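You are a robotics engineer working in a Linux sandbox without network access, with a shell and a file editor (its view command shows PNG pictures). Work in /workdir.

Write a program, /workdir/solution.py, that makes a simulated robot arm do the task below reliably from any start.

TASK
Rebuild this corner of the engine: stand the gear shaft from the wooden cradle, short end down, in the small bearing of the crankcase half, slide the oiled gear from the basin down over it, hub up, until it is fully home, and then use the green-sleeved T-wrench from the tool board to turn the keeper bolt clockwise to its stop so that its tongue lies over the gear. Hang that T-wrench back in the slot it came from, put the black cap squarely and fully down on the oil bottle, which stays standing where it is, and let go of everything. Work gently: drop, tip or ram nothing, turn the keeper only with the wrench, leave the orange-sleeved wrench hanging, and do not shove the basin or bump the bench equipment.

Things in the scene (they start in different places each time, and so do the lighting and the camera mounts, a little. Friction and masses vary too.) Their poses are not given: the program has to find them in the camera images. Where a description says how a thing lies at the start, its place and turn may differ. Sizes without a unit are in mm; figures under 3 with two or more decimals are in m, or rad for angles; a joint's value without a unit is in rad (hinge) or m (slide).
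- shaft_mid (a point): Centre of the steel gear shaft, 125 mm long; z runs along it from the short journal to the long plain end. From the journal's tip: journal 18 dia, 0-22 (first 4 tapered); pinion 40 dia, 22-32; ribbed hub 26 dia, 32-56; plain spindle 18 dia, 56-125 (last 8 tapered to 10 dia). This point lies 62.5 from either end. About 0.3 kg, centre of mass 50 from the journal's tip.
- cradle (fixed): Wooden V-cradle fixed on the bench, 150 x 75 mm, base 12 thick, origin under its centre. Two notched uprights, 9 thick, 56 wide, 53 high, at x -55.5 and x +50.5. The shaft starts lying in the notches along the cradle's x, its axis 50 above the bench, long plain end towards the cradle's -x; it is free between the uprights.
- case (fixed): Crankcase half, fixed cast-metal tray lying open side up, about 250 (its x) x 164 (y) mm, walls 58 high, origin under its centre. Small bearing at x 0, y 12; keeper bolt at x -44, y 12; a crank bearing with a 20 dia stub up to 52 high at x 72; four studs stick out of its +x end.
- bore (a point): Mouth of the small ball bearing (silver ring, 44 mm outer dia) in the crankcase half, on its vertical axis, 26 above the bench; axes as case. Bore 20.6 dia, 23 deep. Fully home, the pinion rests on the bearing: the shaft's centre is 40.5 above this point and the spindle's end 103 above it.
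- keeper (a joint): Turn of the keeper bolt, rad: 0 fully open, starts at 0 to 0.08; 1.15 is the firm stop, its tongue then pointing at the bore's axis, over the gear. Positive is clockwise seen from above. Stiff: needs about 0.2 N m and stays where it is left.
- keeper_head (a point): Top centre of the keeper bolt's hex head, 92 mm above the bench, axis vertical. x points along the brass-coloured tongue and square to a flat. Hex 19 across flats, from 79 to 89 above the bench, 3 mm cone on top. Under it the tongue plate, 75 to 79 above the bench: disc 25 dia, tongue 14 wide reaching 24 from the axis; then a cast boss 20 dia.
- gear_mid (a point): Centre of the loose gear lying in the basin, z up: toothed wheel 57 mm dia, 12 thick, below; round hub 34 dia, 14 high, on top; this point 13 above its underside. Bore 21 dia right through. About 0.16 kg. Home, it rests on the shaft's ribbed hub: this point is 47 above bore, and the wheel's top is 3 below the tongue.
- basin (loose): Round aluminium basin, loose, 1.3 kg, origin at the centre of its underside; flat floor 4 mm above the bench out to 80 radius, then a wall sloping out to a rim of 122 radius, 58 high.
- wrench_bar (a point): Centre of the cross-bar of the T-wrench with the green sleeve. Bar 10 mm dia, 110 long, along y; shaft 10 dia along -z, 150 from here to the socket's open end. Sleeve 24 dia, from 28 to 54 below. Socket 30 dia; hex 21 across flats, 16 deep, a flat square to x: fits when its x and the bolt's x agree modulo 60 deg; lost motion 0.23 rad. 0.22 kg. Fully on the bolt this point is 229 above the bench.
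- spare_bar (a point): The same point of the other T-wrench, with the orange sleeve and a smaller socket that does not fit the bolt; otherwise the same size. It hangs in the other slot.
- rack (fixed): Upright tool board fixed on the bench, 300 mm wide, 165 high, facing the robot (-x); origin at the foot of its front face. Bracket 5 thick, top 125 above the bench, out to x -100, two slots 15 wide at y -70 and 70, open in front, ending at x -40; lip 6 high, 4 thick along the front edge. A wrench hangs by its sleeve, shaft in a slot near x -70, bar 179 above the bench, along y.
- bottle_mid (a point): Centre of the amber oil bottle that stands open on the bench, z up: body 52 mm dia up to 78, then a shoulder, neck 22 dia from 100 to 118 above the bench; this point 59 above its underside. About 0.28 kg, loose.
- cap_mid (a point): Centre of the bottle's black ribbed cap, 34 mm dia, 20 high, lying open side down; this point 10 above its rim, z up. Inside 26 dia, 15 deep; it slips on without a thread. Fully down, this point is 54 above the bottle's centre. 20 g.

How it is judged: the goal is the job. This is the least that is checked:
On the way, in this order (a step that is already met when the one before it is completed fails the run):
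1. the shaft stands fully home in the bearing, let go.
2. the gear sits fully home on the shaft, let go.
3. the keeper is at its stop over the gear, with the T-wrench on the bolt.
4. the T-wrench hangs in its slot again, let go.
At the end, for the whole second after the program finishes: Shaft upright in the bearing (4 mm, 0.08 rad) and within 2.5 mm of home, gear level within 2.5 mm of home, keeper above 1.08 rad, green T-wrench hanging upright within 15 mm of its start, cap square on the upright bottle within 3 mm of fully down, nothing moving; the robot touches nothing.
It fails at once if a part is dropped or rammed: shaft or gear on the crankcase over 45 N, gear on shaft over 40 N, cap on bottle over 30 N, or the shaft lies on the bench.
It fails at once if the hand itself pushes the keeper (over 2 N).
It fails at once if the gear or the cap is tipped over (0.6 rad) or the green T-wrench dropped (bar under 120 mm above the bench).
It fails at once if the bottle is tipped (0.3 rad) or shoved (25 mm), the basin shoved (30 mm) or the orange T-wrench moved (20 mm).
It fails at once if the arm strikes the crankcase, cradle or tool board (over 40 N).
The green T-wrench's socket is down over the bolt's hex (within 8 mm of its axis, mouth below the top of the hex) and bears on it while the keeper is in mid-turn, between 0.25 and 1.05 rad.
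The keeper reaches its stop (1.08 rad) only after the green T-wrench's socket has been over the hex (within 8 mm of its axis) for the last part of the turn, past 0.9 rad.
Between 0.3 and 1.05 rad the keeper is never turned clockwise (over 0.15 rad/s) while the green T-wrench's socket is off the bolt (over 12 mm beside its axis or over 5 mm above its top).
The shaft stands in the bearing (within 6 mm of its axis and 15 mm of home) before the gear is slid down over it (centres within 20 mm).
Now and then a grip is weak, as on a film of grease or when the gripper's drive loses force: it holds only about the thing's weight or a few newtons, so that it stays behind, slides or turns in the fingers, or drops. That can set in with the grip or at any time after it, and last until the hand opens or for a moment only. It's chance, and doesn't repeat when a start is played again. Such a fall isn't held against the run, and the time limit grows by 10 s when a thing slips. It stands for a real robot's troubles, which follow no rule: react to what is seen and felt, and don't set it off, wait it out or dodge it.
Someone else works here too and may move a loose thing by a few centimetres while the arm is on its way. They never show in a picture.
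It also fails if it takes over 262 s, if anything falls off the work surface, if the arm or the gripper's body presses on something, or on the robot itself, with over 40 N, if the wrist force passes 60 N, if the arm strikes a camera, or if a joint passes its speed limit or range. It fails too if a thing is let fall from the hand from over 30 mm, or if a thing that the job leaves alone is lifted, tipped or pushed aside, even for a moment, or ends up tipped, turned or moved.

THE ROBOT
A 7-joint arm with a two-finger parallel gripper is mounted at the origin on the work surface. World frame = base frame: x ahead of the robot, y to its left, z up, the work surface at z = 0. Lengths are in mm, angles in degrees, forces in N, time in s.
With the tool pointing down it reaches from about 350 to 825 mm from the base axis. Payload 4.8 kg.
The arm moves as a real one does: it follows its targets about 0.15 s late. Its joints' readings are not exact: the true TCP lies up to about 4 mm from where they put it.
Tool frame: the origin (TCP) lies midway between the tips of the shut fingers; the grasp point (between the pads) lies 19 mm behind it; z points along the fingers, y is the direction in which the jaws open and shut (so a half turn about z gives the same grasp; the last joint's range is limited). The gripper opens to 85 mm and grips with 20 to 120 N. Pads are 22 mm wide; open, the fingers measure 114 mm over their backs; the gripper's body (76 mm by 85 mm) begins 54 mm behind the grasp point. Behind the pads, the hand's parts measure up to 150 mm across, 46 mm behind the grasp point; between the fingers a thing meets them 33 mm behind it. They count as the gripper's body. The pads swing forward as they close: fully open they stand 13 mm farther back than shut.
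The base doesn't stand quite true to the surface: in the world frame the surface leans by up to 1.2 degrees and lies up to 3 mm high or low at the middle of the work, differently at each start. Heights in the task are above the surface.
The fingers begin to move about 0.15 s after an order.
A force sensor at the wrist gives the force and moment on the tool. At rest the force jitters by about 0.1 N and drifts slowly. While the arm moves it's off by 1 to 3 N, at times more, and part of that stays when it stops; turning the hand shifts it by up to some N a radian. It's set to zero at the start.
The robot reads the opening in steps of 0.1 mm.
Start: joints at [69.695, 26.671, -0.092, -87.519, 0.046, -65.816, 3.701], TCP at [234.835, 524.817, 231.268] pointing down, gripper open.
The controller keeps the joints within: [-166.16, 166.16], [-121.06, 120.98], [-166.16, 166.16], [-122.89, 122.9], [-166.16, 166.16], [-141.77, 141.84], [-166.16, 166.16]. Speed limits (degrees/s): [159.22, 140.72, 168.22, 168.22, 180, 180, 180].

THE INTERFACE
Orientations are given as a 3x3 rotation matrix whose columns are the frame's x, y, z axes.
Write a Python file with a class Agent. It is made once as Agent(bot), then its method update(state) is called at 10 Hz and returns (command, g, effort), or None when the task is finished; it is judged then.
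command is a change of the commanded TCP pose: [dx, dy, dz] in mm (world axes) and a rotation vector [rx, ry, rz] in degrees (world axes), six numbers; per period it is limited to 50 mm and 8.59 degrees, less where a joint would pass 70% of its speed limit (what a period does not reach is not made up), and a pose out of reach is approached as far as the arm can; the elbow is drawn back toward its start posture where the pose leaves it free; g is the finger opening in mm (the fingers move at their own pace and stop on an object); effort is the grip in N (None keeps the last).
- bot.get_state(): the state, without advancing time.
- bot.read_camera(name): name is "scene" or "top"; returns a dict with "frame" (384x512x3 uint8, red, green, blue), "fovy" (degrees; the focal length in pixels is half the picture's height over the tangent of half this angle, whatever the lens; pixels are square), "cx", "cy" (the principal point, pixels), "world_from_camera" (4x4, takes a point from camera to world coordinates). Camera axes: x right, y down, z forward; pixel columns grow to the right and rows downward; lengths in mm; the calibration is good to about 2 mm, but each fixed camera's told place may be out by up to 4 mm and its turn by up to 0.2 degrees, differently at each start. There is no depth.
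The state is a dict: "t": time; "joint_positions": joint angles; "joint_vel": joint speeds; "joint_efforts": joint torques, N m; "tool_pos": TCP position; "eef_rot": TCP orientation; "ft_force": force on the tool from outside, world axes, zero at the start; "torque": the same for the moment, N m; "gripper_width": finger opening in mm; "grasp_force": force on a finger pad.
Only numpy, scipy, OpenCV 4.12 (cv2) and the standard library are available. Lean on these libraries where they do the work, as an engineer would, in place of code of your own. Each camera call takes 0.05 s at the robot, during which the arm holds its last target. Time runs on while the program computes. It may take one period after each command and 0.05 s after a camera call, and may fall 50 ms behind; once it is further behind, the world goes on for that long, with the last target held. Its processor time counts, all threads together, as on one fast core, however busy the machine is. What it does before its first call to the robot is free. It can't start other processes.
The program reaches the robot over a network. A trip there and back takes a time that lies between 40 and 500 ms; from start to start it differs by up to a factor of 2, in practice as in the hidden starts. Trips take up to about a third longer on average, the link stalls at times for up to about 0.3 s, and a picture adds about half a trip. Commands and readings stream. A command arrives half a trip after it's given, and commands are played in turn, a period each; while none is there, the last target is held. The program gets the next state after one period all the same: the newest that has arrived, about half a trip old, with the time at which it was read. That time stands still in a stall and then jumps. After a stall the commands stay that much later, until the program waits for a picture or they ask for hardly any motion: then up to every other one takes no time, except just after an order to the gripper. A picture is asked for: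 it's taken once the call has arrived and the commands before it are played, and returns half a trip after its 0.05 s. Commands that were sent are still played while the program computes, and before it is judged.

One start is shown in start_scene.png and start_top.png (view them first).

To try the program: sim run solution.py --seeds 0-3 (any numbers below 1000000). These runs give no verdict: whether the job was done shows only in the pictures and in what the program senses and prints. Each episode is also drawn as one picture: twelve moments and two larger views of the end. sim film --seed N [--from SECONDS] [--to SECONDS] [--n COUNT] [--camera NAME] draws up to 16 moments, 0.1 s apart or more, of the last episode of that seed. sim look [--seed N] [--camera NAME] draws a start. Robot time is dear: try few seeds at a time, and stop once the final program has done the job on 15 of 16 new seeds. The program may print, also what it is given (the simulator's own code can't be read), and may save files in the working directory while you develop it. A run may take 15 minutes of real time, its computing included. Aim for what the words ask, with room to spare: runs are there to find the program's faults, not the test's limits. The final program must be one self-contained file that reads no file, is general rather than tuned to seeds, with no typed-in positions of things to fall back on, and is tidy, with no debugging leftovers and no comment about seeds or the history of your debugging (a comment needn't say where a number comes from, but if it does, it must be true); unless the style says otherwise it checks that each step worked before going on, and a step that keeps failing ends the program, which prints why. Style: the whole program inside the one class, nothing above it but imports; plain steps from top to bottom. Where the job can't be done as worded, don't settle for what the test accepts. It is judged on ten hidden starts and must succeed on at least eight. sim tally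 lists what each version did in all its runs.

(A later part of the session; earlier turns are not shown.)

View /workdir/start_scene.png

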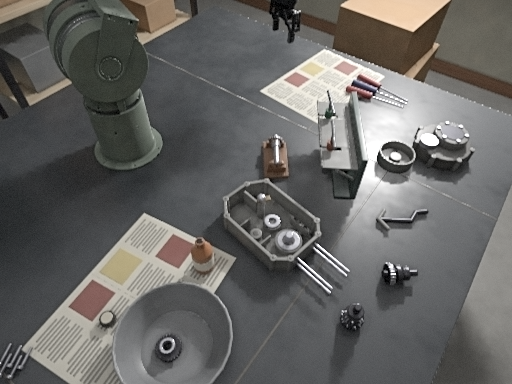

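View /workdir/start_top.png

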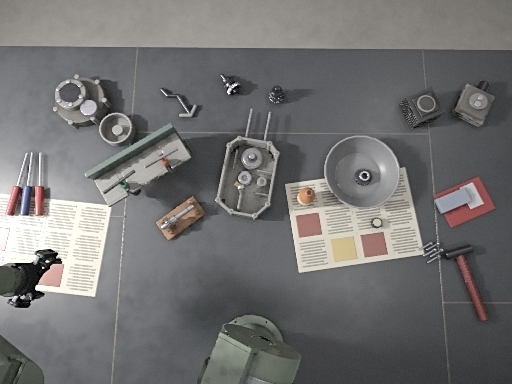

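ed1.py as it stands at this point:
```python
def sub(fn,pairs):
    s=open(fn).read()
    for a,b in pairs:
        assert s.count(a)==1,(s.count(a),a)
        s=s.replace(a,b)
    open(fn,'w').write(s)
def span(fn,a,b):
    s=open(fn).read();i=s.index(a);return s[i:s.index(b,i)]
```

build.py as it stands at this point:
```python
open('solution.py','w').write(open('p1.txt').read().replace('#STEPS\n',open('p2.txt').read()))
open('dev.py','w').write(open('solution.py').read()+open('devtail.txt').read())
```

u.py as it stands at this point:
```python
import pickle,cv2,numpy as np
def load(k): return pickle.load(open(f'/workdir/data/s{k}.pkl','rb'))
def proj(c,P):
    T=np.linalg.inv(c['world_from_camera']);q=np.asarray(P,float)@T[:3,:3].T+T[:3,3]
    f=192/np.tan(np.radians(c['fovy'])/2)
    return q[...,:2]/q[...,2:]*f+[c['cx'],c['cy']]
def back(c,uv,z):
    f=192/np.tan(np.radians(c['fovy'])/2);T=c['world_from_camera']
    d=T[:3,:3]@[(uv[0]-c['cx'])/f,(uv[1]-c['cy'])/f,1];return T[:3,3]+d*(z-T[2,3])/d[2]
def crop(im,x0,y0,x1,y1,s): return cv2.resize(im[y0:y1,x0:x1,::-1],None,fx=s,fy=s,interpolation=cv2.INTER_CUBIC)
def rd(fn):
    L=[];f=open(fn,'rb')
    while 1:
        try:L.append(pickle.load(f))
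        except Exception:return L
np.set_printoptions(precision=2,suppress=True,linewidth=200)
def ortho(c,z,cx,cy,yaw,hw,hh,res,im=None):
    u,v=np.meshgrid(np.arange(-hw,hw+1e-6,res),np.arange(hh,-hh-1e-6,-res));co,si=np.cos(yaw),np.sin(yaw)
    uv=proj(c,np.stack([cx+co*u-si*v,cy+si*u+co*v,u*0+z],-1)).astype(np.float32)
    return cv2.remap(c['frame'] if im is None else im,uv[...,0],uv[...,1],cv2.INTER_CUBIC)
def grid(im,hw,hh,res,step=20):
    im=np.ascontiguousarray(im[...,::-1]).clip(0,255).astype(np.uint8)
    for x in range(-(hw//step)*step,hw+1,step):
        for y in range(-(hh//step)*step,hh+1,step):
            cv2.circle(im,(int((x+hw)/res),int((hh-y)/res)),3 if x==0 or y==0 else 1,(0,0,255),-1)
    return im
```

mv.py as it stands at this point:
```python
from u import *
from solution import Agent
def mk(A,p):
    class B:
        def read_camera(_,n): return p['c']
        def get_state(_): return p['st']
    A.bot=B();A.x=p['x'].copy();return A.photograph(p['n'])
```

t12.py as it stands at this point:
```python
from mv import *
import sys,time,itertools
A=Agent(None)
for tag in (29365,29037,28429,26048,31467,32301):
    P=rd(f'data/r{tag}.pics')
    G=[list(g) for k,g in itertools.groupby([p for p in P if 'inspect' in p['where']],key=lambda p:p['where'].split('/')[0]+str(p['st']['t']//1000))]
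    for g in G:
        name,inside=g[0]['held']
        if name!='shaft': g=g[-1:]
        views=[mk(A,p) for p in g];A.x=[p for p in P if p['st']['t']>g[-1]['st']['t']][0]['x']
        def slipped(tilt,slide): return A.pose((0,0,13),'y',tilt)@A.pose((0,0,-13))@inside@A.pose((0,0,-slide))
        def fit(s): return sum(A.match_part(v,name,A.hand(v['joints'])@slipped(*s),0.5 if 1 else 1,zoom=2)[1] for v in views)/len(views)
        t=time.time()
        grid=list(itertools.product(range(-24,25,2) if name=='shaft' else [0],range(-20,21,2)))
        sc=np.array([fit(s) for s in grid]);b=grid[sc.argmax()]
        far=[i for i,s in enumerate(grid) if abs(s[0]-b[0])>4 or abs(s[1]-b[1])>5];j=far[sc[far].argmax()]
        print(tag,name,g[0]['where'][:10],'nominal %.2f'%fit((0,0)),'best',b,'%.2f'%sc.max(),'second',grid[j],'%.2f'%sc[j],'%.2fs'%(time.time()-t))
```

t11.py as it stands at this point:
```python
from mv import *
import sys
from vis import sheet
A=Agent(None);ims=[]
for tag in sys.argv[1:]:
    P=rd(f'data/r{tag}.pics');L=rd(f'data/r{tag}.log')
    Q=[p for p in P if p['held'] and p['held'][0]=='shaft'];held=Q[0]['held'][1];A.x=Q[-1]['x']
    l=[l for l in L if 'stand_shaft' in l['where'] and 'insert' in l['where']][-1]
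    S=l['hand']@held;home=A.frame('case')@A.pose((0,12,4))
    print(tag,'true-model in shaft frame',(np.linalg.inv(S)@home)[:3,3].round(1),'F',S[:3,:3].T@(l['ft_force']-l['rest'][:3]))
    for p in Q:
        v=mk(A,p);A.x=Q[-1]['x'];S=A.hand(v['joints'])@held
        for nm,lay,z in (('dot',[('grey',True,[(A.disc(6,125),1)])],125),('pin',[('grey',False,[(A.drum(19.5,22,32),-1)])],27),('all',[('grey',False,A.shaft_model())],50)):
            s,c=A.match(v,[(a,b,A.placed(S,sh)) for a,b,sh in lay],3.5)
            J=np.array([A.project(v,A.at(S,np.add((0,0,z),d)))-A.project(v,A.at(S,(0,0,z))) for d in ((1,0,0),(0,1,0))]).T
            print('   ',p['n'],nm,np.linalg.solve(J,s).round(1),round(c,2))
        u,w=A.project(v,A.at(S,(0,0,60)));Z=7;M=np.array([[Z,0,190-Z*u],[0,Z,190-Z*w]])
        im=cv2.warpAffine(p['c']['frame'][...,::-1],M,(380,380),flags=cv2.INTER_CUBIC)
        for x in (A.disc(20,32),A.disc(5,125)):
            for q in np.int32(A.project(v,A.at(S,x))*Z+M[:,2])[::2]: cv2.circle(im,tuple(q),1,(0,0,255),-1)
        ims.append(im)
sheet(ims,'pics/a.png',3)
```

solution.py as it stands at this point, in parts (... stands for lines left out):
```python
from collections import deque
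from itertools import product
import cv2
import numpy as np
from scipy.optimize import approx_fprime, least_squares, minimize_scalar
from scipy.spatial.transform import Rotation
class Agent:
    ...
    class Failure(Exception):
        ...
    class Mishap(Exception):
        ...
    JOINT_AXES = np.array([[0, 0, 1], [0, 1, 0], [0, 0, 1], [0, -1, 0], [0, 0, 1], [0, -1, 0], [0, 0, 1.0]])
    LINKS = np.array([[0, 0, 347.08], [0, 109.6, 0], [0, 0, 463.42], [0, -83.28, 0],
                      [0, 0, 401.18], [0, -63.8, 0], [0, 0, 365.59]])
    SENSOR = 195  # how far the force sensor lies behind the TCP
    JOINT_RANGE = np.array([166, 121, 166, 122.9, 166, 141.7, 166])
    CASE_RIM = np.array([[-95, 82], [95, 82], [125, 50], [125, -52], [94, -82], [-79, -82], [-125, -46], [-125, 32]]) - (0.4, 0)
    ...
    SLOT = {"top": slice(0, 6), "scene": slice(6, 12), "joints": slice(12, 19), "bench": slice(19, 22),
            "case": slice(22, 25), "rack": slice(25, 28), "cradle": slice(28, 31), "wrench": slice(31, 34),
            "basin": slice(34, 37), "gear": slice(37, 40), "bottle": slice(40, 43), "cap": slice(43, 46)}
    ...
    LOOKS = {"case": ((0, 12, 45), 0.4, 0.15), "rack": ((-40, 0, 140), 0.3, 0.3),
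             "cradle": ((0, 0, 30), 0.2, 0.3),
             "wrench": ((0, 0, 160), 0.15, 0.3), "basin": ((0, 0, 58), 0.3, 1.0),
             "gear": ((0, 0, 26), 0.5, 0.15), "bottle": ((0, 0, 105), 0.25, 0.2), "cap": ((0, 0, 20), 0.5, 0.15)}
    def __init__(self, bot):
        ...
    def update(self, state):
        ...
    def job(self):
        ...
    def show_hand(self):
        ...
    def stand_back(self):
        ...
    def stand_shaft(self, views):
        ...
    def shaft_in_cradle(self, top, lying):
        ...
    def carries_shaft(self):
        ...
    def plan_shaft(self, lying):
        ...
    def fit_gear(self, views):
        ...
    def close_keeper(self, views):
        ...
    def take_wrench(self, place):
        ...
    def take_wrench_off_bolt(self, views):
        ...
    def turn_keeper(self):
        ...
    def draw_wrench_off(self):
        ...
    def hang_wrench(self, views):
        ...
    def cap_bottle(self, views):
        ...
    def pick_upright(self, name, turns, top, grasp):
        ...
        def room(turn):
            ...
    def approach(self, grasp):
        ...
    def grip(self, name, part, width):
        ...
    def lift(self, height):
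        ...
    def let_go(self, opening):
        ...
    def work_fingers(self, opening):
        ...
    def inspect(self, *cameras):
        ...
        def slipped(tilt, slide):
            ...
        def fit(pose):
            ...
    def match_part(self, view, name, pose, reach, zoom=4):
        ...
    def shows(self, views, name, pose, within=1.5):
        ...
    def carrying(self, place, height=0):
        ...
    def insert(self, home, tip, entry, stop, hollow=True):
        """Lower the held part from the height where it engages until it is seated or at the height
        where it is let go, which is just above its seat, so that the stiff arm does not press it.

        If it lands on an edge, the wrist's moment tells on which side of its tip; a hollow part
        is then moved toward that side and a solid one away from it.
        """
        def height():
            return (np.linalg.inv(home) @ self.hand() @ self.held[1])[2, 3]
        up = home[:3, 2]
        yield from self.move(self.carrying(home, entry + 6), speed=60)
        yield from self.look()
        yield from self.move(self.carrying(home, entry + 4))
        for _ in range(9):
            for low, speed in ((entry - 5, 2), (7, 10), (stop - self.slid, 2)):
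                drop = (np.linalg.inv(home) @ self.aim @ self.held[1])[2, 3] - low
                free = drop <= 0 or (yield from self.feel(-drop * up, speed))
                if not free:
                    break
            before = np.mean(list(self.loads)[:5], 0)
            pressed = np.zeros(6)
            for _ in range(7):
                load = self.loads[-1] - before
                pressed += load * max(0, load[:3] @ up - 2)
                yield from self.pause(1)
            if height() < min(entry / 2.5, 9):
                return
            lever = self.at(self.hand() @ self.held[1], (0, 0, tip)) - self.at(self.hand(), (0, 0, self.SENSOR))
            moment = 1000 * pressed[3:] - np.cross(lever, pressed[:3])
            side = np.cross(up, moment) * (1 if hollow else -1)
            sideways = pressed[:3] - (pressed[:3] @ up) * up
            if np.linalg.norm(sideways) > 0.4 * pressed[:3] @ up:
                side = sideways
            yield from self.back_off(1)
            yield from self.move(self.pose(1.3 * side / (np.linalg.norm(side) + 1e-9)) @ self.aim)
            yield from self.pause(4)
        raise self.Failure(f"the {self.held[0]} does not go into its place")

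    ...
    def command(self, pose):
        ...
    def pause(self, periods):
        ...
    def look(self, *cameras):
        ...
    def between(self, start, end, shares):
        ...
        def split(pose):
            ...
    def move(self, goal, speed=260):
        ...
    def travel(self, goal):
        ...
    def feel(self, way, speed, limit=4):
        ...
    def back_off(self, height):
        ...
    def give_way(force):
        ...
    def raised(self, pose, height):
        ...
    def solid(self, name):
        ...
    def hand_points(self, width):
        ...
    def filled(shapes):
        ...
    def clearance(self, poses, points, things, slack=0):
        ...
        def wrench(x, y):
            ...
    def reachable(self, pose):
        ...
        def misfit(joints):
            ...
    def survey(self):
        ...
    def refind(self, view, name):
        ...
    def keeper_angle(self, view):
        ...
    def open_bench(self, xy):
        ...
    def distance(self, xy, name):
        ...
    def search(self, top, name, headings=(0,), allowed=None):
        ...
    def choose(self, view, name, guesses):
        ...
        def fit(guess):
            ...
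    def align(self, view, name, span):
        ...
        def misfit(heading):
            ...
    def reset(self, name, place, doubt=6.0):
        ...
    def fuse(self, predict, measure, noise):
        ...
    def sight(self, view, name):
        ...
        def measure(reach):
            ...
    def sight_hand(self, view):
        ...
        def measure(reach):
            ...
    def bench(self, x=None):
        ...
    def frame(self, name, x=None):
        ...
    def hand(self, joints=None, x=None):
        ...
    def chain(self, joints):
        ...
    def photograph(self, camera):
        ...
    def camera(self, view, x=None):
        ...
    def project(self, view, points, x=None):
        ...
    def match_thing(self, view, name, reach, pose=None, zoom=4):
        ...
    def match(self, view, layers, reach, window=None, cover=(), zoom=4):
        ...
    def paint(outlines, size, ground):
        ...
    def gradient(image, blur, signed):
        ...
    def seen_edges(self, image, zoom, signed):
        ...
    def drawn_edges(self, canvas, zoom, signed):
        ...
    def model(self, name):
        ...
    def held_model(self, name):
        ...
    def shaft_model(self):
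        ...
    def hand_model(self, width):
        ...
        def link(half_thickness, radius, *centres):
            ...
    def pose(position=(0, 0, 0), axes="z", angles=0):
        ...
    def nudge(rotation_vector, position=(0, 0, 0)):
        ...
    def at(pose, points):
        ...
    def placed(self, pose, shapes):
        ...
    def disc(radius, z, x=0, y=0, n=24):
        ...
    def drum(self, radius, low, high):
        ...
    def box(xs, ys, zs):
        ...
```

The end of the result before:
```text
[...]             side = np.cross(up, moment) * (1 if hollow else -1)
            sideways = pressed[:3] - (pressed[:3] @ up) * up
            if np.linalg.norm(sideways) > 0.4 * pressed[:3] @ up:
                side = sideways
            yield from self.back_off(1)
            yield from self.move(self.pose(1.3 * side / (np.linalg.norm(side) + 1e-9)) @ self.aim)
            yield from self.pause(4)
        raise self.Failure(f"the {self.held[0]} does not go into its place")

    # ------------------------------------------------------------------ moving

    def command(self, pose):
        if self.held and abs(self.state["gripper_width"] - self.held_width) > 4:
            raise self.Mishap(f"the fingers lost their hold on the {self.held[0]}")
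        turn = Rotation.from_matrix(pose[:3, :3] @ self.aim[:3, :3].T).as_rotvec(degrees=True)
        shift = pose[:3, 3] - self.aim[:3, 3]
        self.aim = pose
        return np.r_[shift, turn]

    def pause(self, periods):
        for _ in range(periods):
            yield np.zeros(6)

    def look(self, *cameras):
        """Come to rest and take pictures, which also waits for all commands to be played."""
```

```bash
cd /workdir && cat > ed7.py <<'E'
from ed1 import *
sub('p2.txt',[("self.carrying(home, entry + 6), speed=60","self.carrying(home, entry + 9), speed=60"),("self.carrying(home, entry + 4))","self.carrying(home, entry + 5))"),("((entry - 5, 2), (7","((entry - 6, 2), (7")])
E
python3 ed7.py; python3 build.py; python3 - <<'E'
from u import *
import glob
for f in glob.glob('data/r*.log'):
    L=[l for l in rd(f) if l['where'].startswith('hang') and 'feel' in l['where']]
    if L:
        k=L[0]['where'].split('/')[0];M=[l for l in L if l['where'].startswith(k)]
        print(f,np.abs([l['ft_force']-l['rest'][:3] for l in M]).max(0).round(1),np.abs([l['torque']-l['rest'][3:] for l in M]).max(0))
E
sim run solution.py --seeds 1000-1003
```

```text
data/r28361.log [0.9 2.2 0.6] [0.54 0.17 0.02]
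data/r29365.log [0.5 0.4 0.5] [0.03 0.03 0.02]
data/r26048.log [2.  3.9 0.4] [1.01 0.45 0.02]
data/r31467.log [0.4 0.6 0.4] [0.02 0.03 0.02]
data/r29107.log [0.6 0.6 0.6] [0.02 0.05 0.01]
data/r32819.log [0.5 1.3 0.4] [0.39 0.13 0.01]
data/r29037.log [0.3 1.  0.5] [0.16 0.04 0.02]
data/r28212.log [1.2 1.8 0.3] [0.44 0.13 0.03]
data/r26612.log [0.7 1.7 0.4] [0.4  0.08 0.03]
data/r28429.log [0.6 0.5 0.5] [0.16 0.04 0.01]
seed 1000: ran (245.18 s, 2.27 s of it while the program computed)
  peaks (forces smoothed over 0.04 s; joint_speed as a share of its limit): {'wrist_N': 30.63, 'joint_speed': 0.4}; upsets: ['cap was moved 30 mm at 96.7 s']
  printed:
    The shaft seems to have slipped in the fingers
    The cap has moved
    Job done at 244 s
seed 1001: ran (186.81 s, 2.52 s of it while the program computed)
  peaks (forces smoothed over 0.04 s; joint_speed as a share of its limit): {'wrist_N': 32.91, 'joint_speed': 0.4}; upsets: ['cap was moved 31 mm at 47.1 s']
  printed:
    The cap has moved
    Job done at 185 s
seed 1002: stopped at 37.93 s: the arm or the gripper's body pressed on something with over 40 N (gripper body/arm wrist3 on rack_c3) (37.93 s, 2.04 s of it while the program computed)
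  peaks (forces smoothed over 0.04 s; joint_speed as a share of its limit): {'wrist_N': 41.18, 'joint_speed': 0.57}
seed 1003: ran (190.61 s, 2.45 s of it while the program computed)
  peaks (forces smoothed over 0.04 s; joint_speed as a share of its limit): {'wrist_N': 32.13, 'joint_speed': 0.33}; upsets: ['cap was moved 34 mm at 43.3 s']
  printed:
    The cap has moved
    Job done at 189 s
seed 1000 drawn, picture: /workdir/pics/film_55_1000.png
seed 1001 drawn, picture: /workdir/pics/film_55_1001.png
seed 1002 drawn, picture: /workdir/pics/film_55_1002.png
seed 1003 drawn, picture: /workdir/pics/film_55_1003.png
4 run
```

View /workdir/pics/film_55_1002.png

```bash
cd /workdir && cat > stop.txt <<'E'
_Full = Agent
class Agent(_Full):
    def fit_gear(s, views):
        raise s.Failure('test ends'); yield
    def move(s, goal, speed=260):
        if s.state['t'] > 25 and np.linalg.norm(goal[:3,3]-s.aim[:3,3]) > 50 and s._tag != '' and s.held is None: raise s.Failure('test ends before retreat')
        yield from super().move(goal, speed)
E
cat dev.py stop.txt > dev2.py; sim run dev2.py --seeds 1000,1002 | grep -v drawn
```

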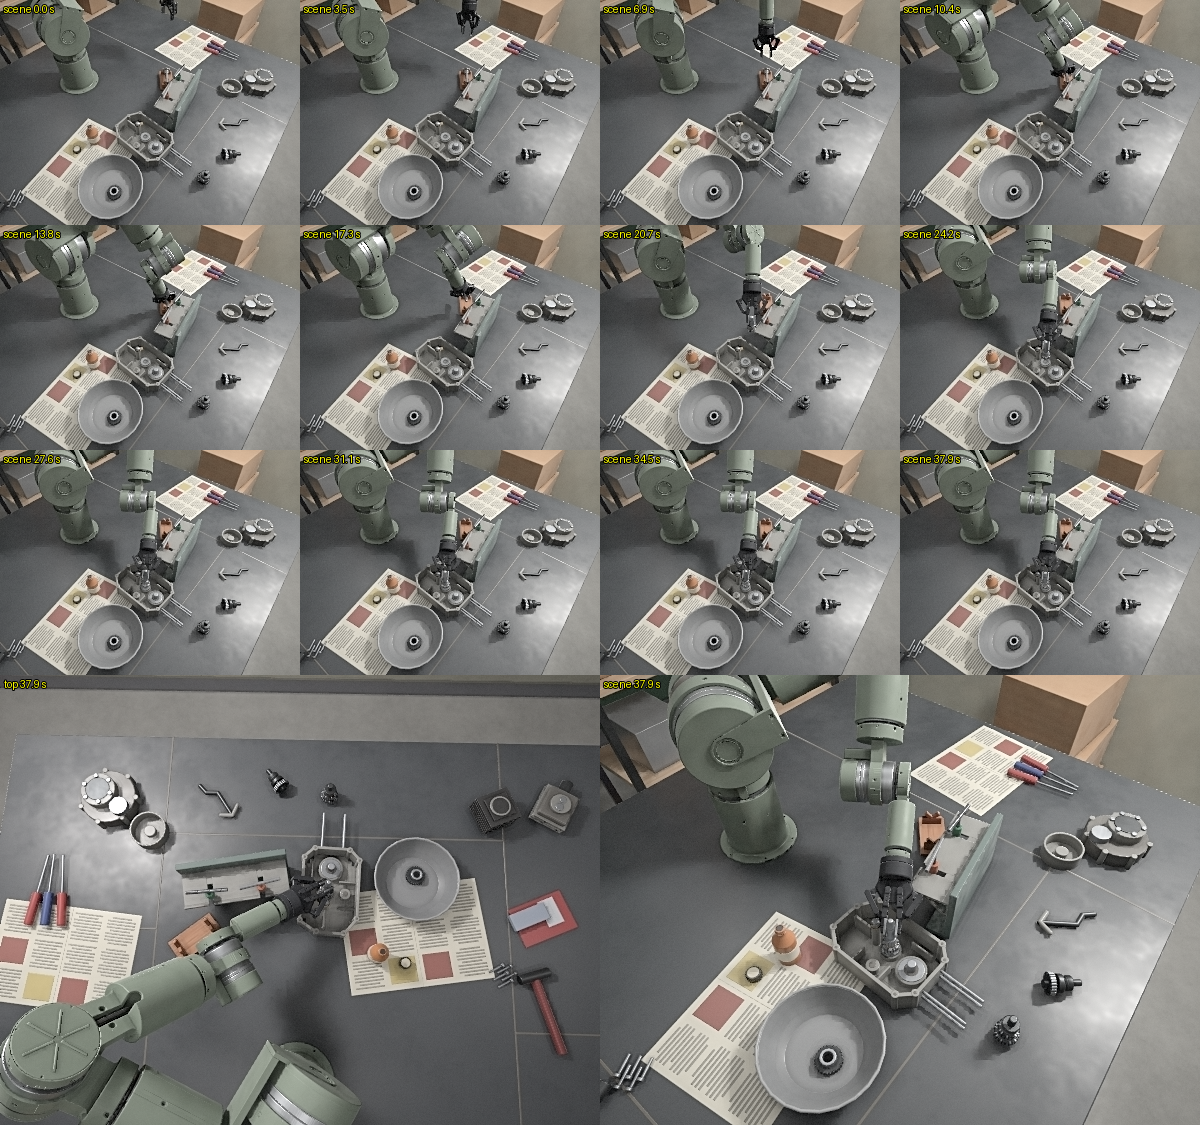

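```text
seed 1000: ran (85.91 s, 2.0 s of it while the program computed)
  peaks (forces smoothed over 0.04 s; joint_speed as a share of its limit): {'wrist_N': 30.28, 'joint_speed': 0.4}
  printed:
    tag 27201
     grip shaft t=14 17.249999999999996 19 [ 62.3  -1.7 -35.9] [ -4.3 -15.4  16.6]
    The shaft seems to have slipped in the fingers
       slip [[-0.1, 0.0, 0.99], [8.59, 0.0, -2.55]]
     insert shaft 60s [ 9.2 -1.4  0.9] [-1.3  1.7 -0.3]
    Stopped at 84 s: test ends before retreat
seed 1002: stopped at 37.93 s: the arm or the gripper's body pressed on something with over 40 N (gripper body/arm wrist3 on rack_c3) (37.93 s, 2.21 s of it while the program computed)
  peaks (forces smoothed over 0.04 s; joint_speed as a share of its limit): {'wrist_N': 40.47, 'joint_speed': 0.56}
  printed:
    tag 28987
     grip shaft t=14 17.249999999999996 21 [ 73.7   0.6 -20.2] [-6.8 -4.1 10.3]
2 run
```

```bash
cd /workdir && cat > t12.py <<'E'
from mv import *
import sys,time,itertools,glob
A=Agent(None)
for f in sorted(glob.glob('data/r*.pics')):
    P=rd(f)
    g=[p for p in P if 'inspect' in p['where'] and p['held'] and p['held'][0]=='shaft'][:2]
    if len(g)<2: continue
    name,inside=g[0]['held']
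    views=[mk(A,p) for p in g];A.x=[p for p in P if p['st']['t']>g[-1]['st']['t']][0]['x']
    def slipped(tilt,slide): return A.pose((0,0,13),'y',tilt)@A.pose((0,0,-13))@inside@A.pose((0,0,-slide))
    o=[]
    for lay in (A.held_model('shaft'),A.held_model('shaft')[1:],A.held_model('shaft')[:1]):
      for vs in (views,views[:1]):
        def fit(s): return np.mean([A.match(v,[(a,b,A.placed(A.hand(v['joints'])@slipped(*s),sh)) for a,b,sh in lay],0.5,zoom=2)[1] for v in vs])
        grid=list(itertools.product(range(-6,25,2),range(0,19,3)))
        sc=np.array([fit(s) for s in grid]);b=grid[sc.argmax()]
        o.append(('%.2f %s %.2f'%(fit((0,0)),b,sc.max())).ljust(20))
    print(f[6:11],*o)
E
OMP_NUM_THREADS=1 python3 t12.py; python3 t11.py 27201 28987 | grep -v pin
```

View /workdir/pics/a.png

```text
26048 0.56 (2, 3) 0.58     0.61 (0, 3) 0.61     0.29 (2, 3) 0.31     0.33 (-2, 0) 0.35    0.84 (4, 6) 0.85     0.87 (-2, 0) 0.88   
26612 0.50 (-2, 0) 0.50    0.57 (0, 0) 0.57     0.17 (2, 3) 0.19     0.24 (0, 3) 0.25     0.82 (0, 3) 0.83     0.89 (2, 6) 0.90    
27201 0.27 (-6, 3) 0.42    0.28 (-6, 0) 0.50    0.12 (2, 9) 0.18     0.24 (2, 9) 0.33     0.44 (-6, 3) 0.73    0.32 (-6, 3) 0.79   
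28212 0.58 (-2, 0) 0.59    0.64 (-2, 0) 0.64    0.32 (-2, 0) 0.36    0.44 (0, 0) 0.44     0.85 (0, 3) 0.86     0.86 (-2, 0) 0.86   
28361 0.42 (2, 6) 0.49     0.40 (2, 9) 0.58     0.20 (2, 6) 0.28     0.23 (2, 6) 0.36     0.65 (0, 6) 0.75     0.61 (12, 15) 0.82  
28429 0.49 (2, 3) 0.52     0.54 (2, 3) 0.59     0.31 (2, 3) 0.31     0.37 (2, 3) 0.38     0.74 (2, 3) 0.78     0.73 (12, 12) 0.87  
28987 0.46 (2, 6) 0.50     0.55 (18, 15) 0.66   0.29 (2, 6) 0.34     0.42 (-2, 3) 0.46    0.68 (0, 3) 0.75     0.68 (24, 18) 0.88  
29037 0.48 (-2, 0) 0.50    0.49 (-2, 0) 0.53    0.27 (-2, 0) 0.28    0.35 (-2, 0) 0.38    0.73 (4, 3) 0.74     0.64 (4, 3) 0.71    
29107 0.52 (0, 3) 0.58     0.60 (-2, 6) 0.70    0.32 (-2, 0) 0.36    0.48 (0, 6) 0.53     0.74 (-2, 6) 0.83    0.72 (6, 9) 0.91    
29365 0.59 (2, 0) 0.62     0.63 (0, 3) 0.64     0.36 (2, 3) 0.40     0.42 (2, 3) 0.44     0.86 (2, 0) 0.87     0.85 (4, 6) 0.90    
31467 0.36 (-6, 3) 0.42    0.50 (0, 3) 0.53     0.20 (-2, 6) 0.23    0.36 (0, 3) 0.37     0.55 (-4, 3) 0.63    0.62 (0, 3) 0.69    
32819 0.54 (2, 0) 0.56     0.58 (0, 0) 0.58     0.31 (2, 0) 0.33     0.32 (0, 0) 0.32     0.80 (0, 0) 0.80     0.83 (0, 0) 0.83    
27201 true-model in shaft frame [-1.4  1.2 -4.5] F [ 1.97  1.28 -0.01]
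    scene dot [-6.6 -0.1] 0.82
    scene all [-6.  -0.5] 0.37
    top dot [-3.6  0.4] 0.73
    top all [-3.2 12.1] 0.14
    scene dot [-7.9 -0.9] 0.9
    scene all [-6.7  0.1] 0.4
28987 true-model in shaft frame [ -0.5   0.8 -14.9] F [2.32 1.66 7.76]
    scene dot [-3.6 -0.5] 0.87
    scene all [-3.7  1.3] 0.47
    top dot [ 0.9 -1.7] 0.75
    top all [-2.   0.6] 0.19
    scene dot [-4.  -2.8] 0.87
    scene all [-4.3 -1.8] 0.49
```

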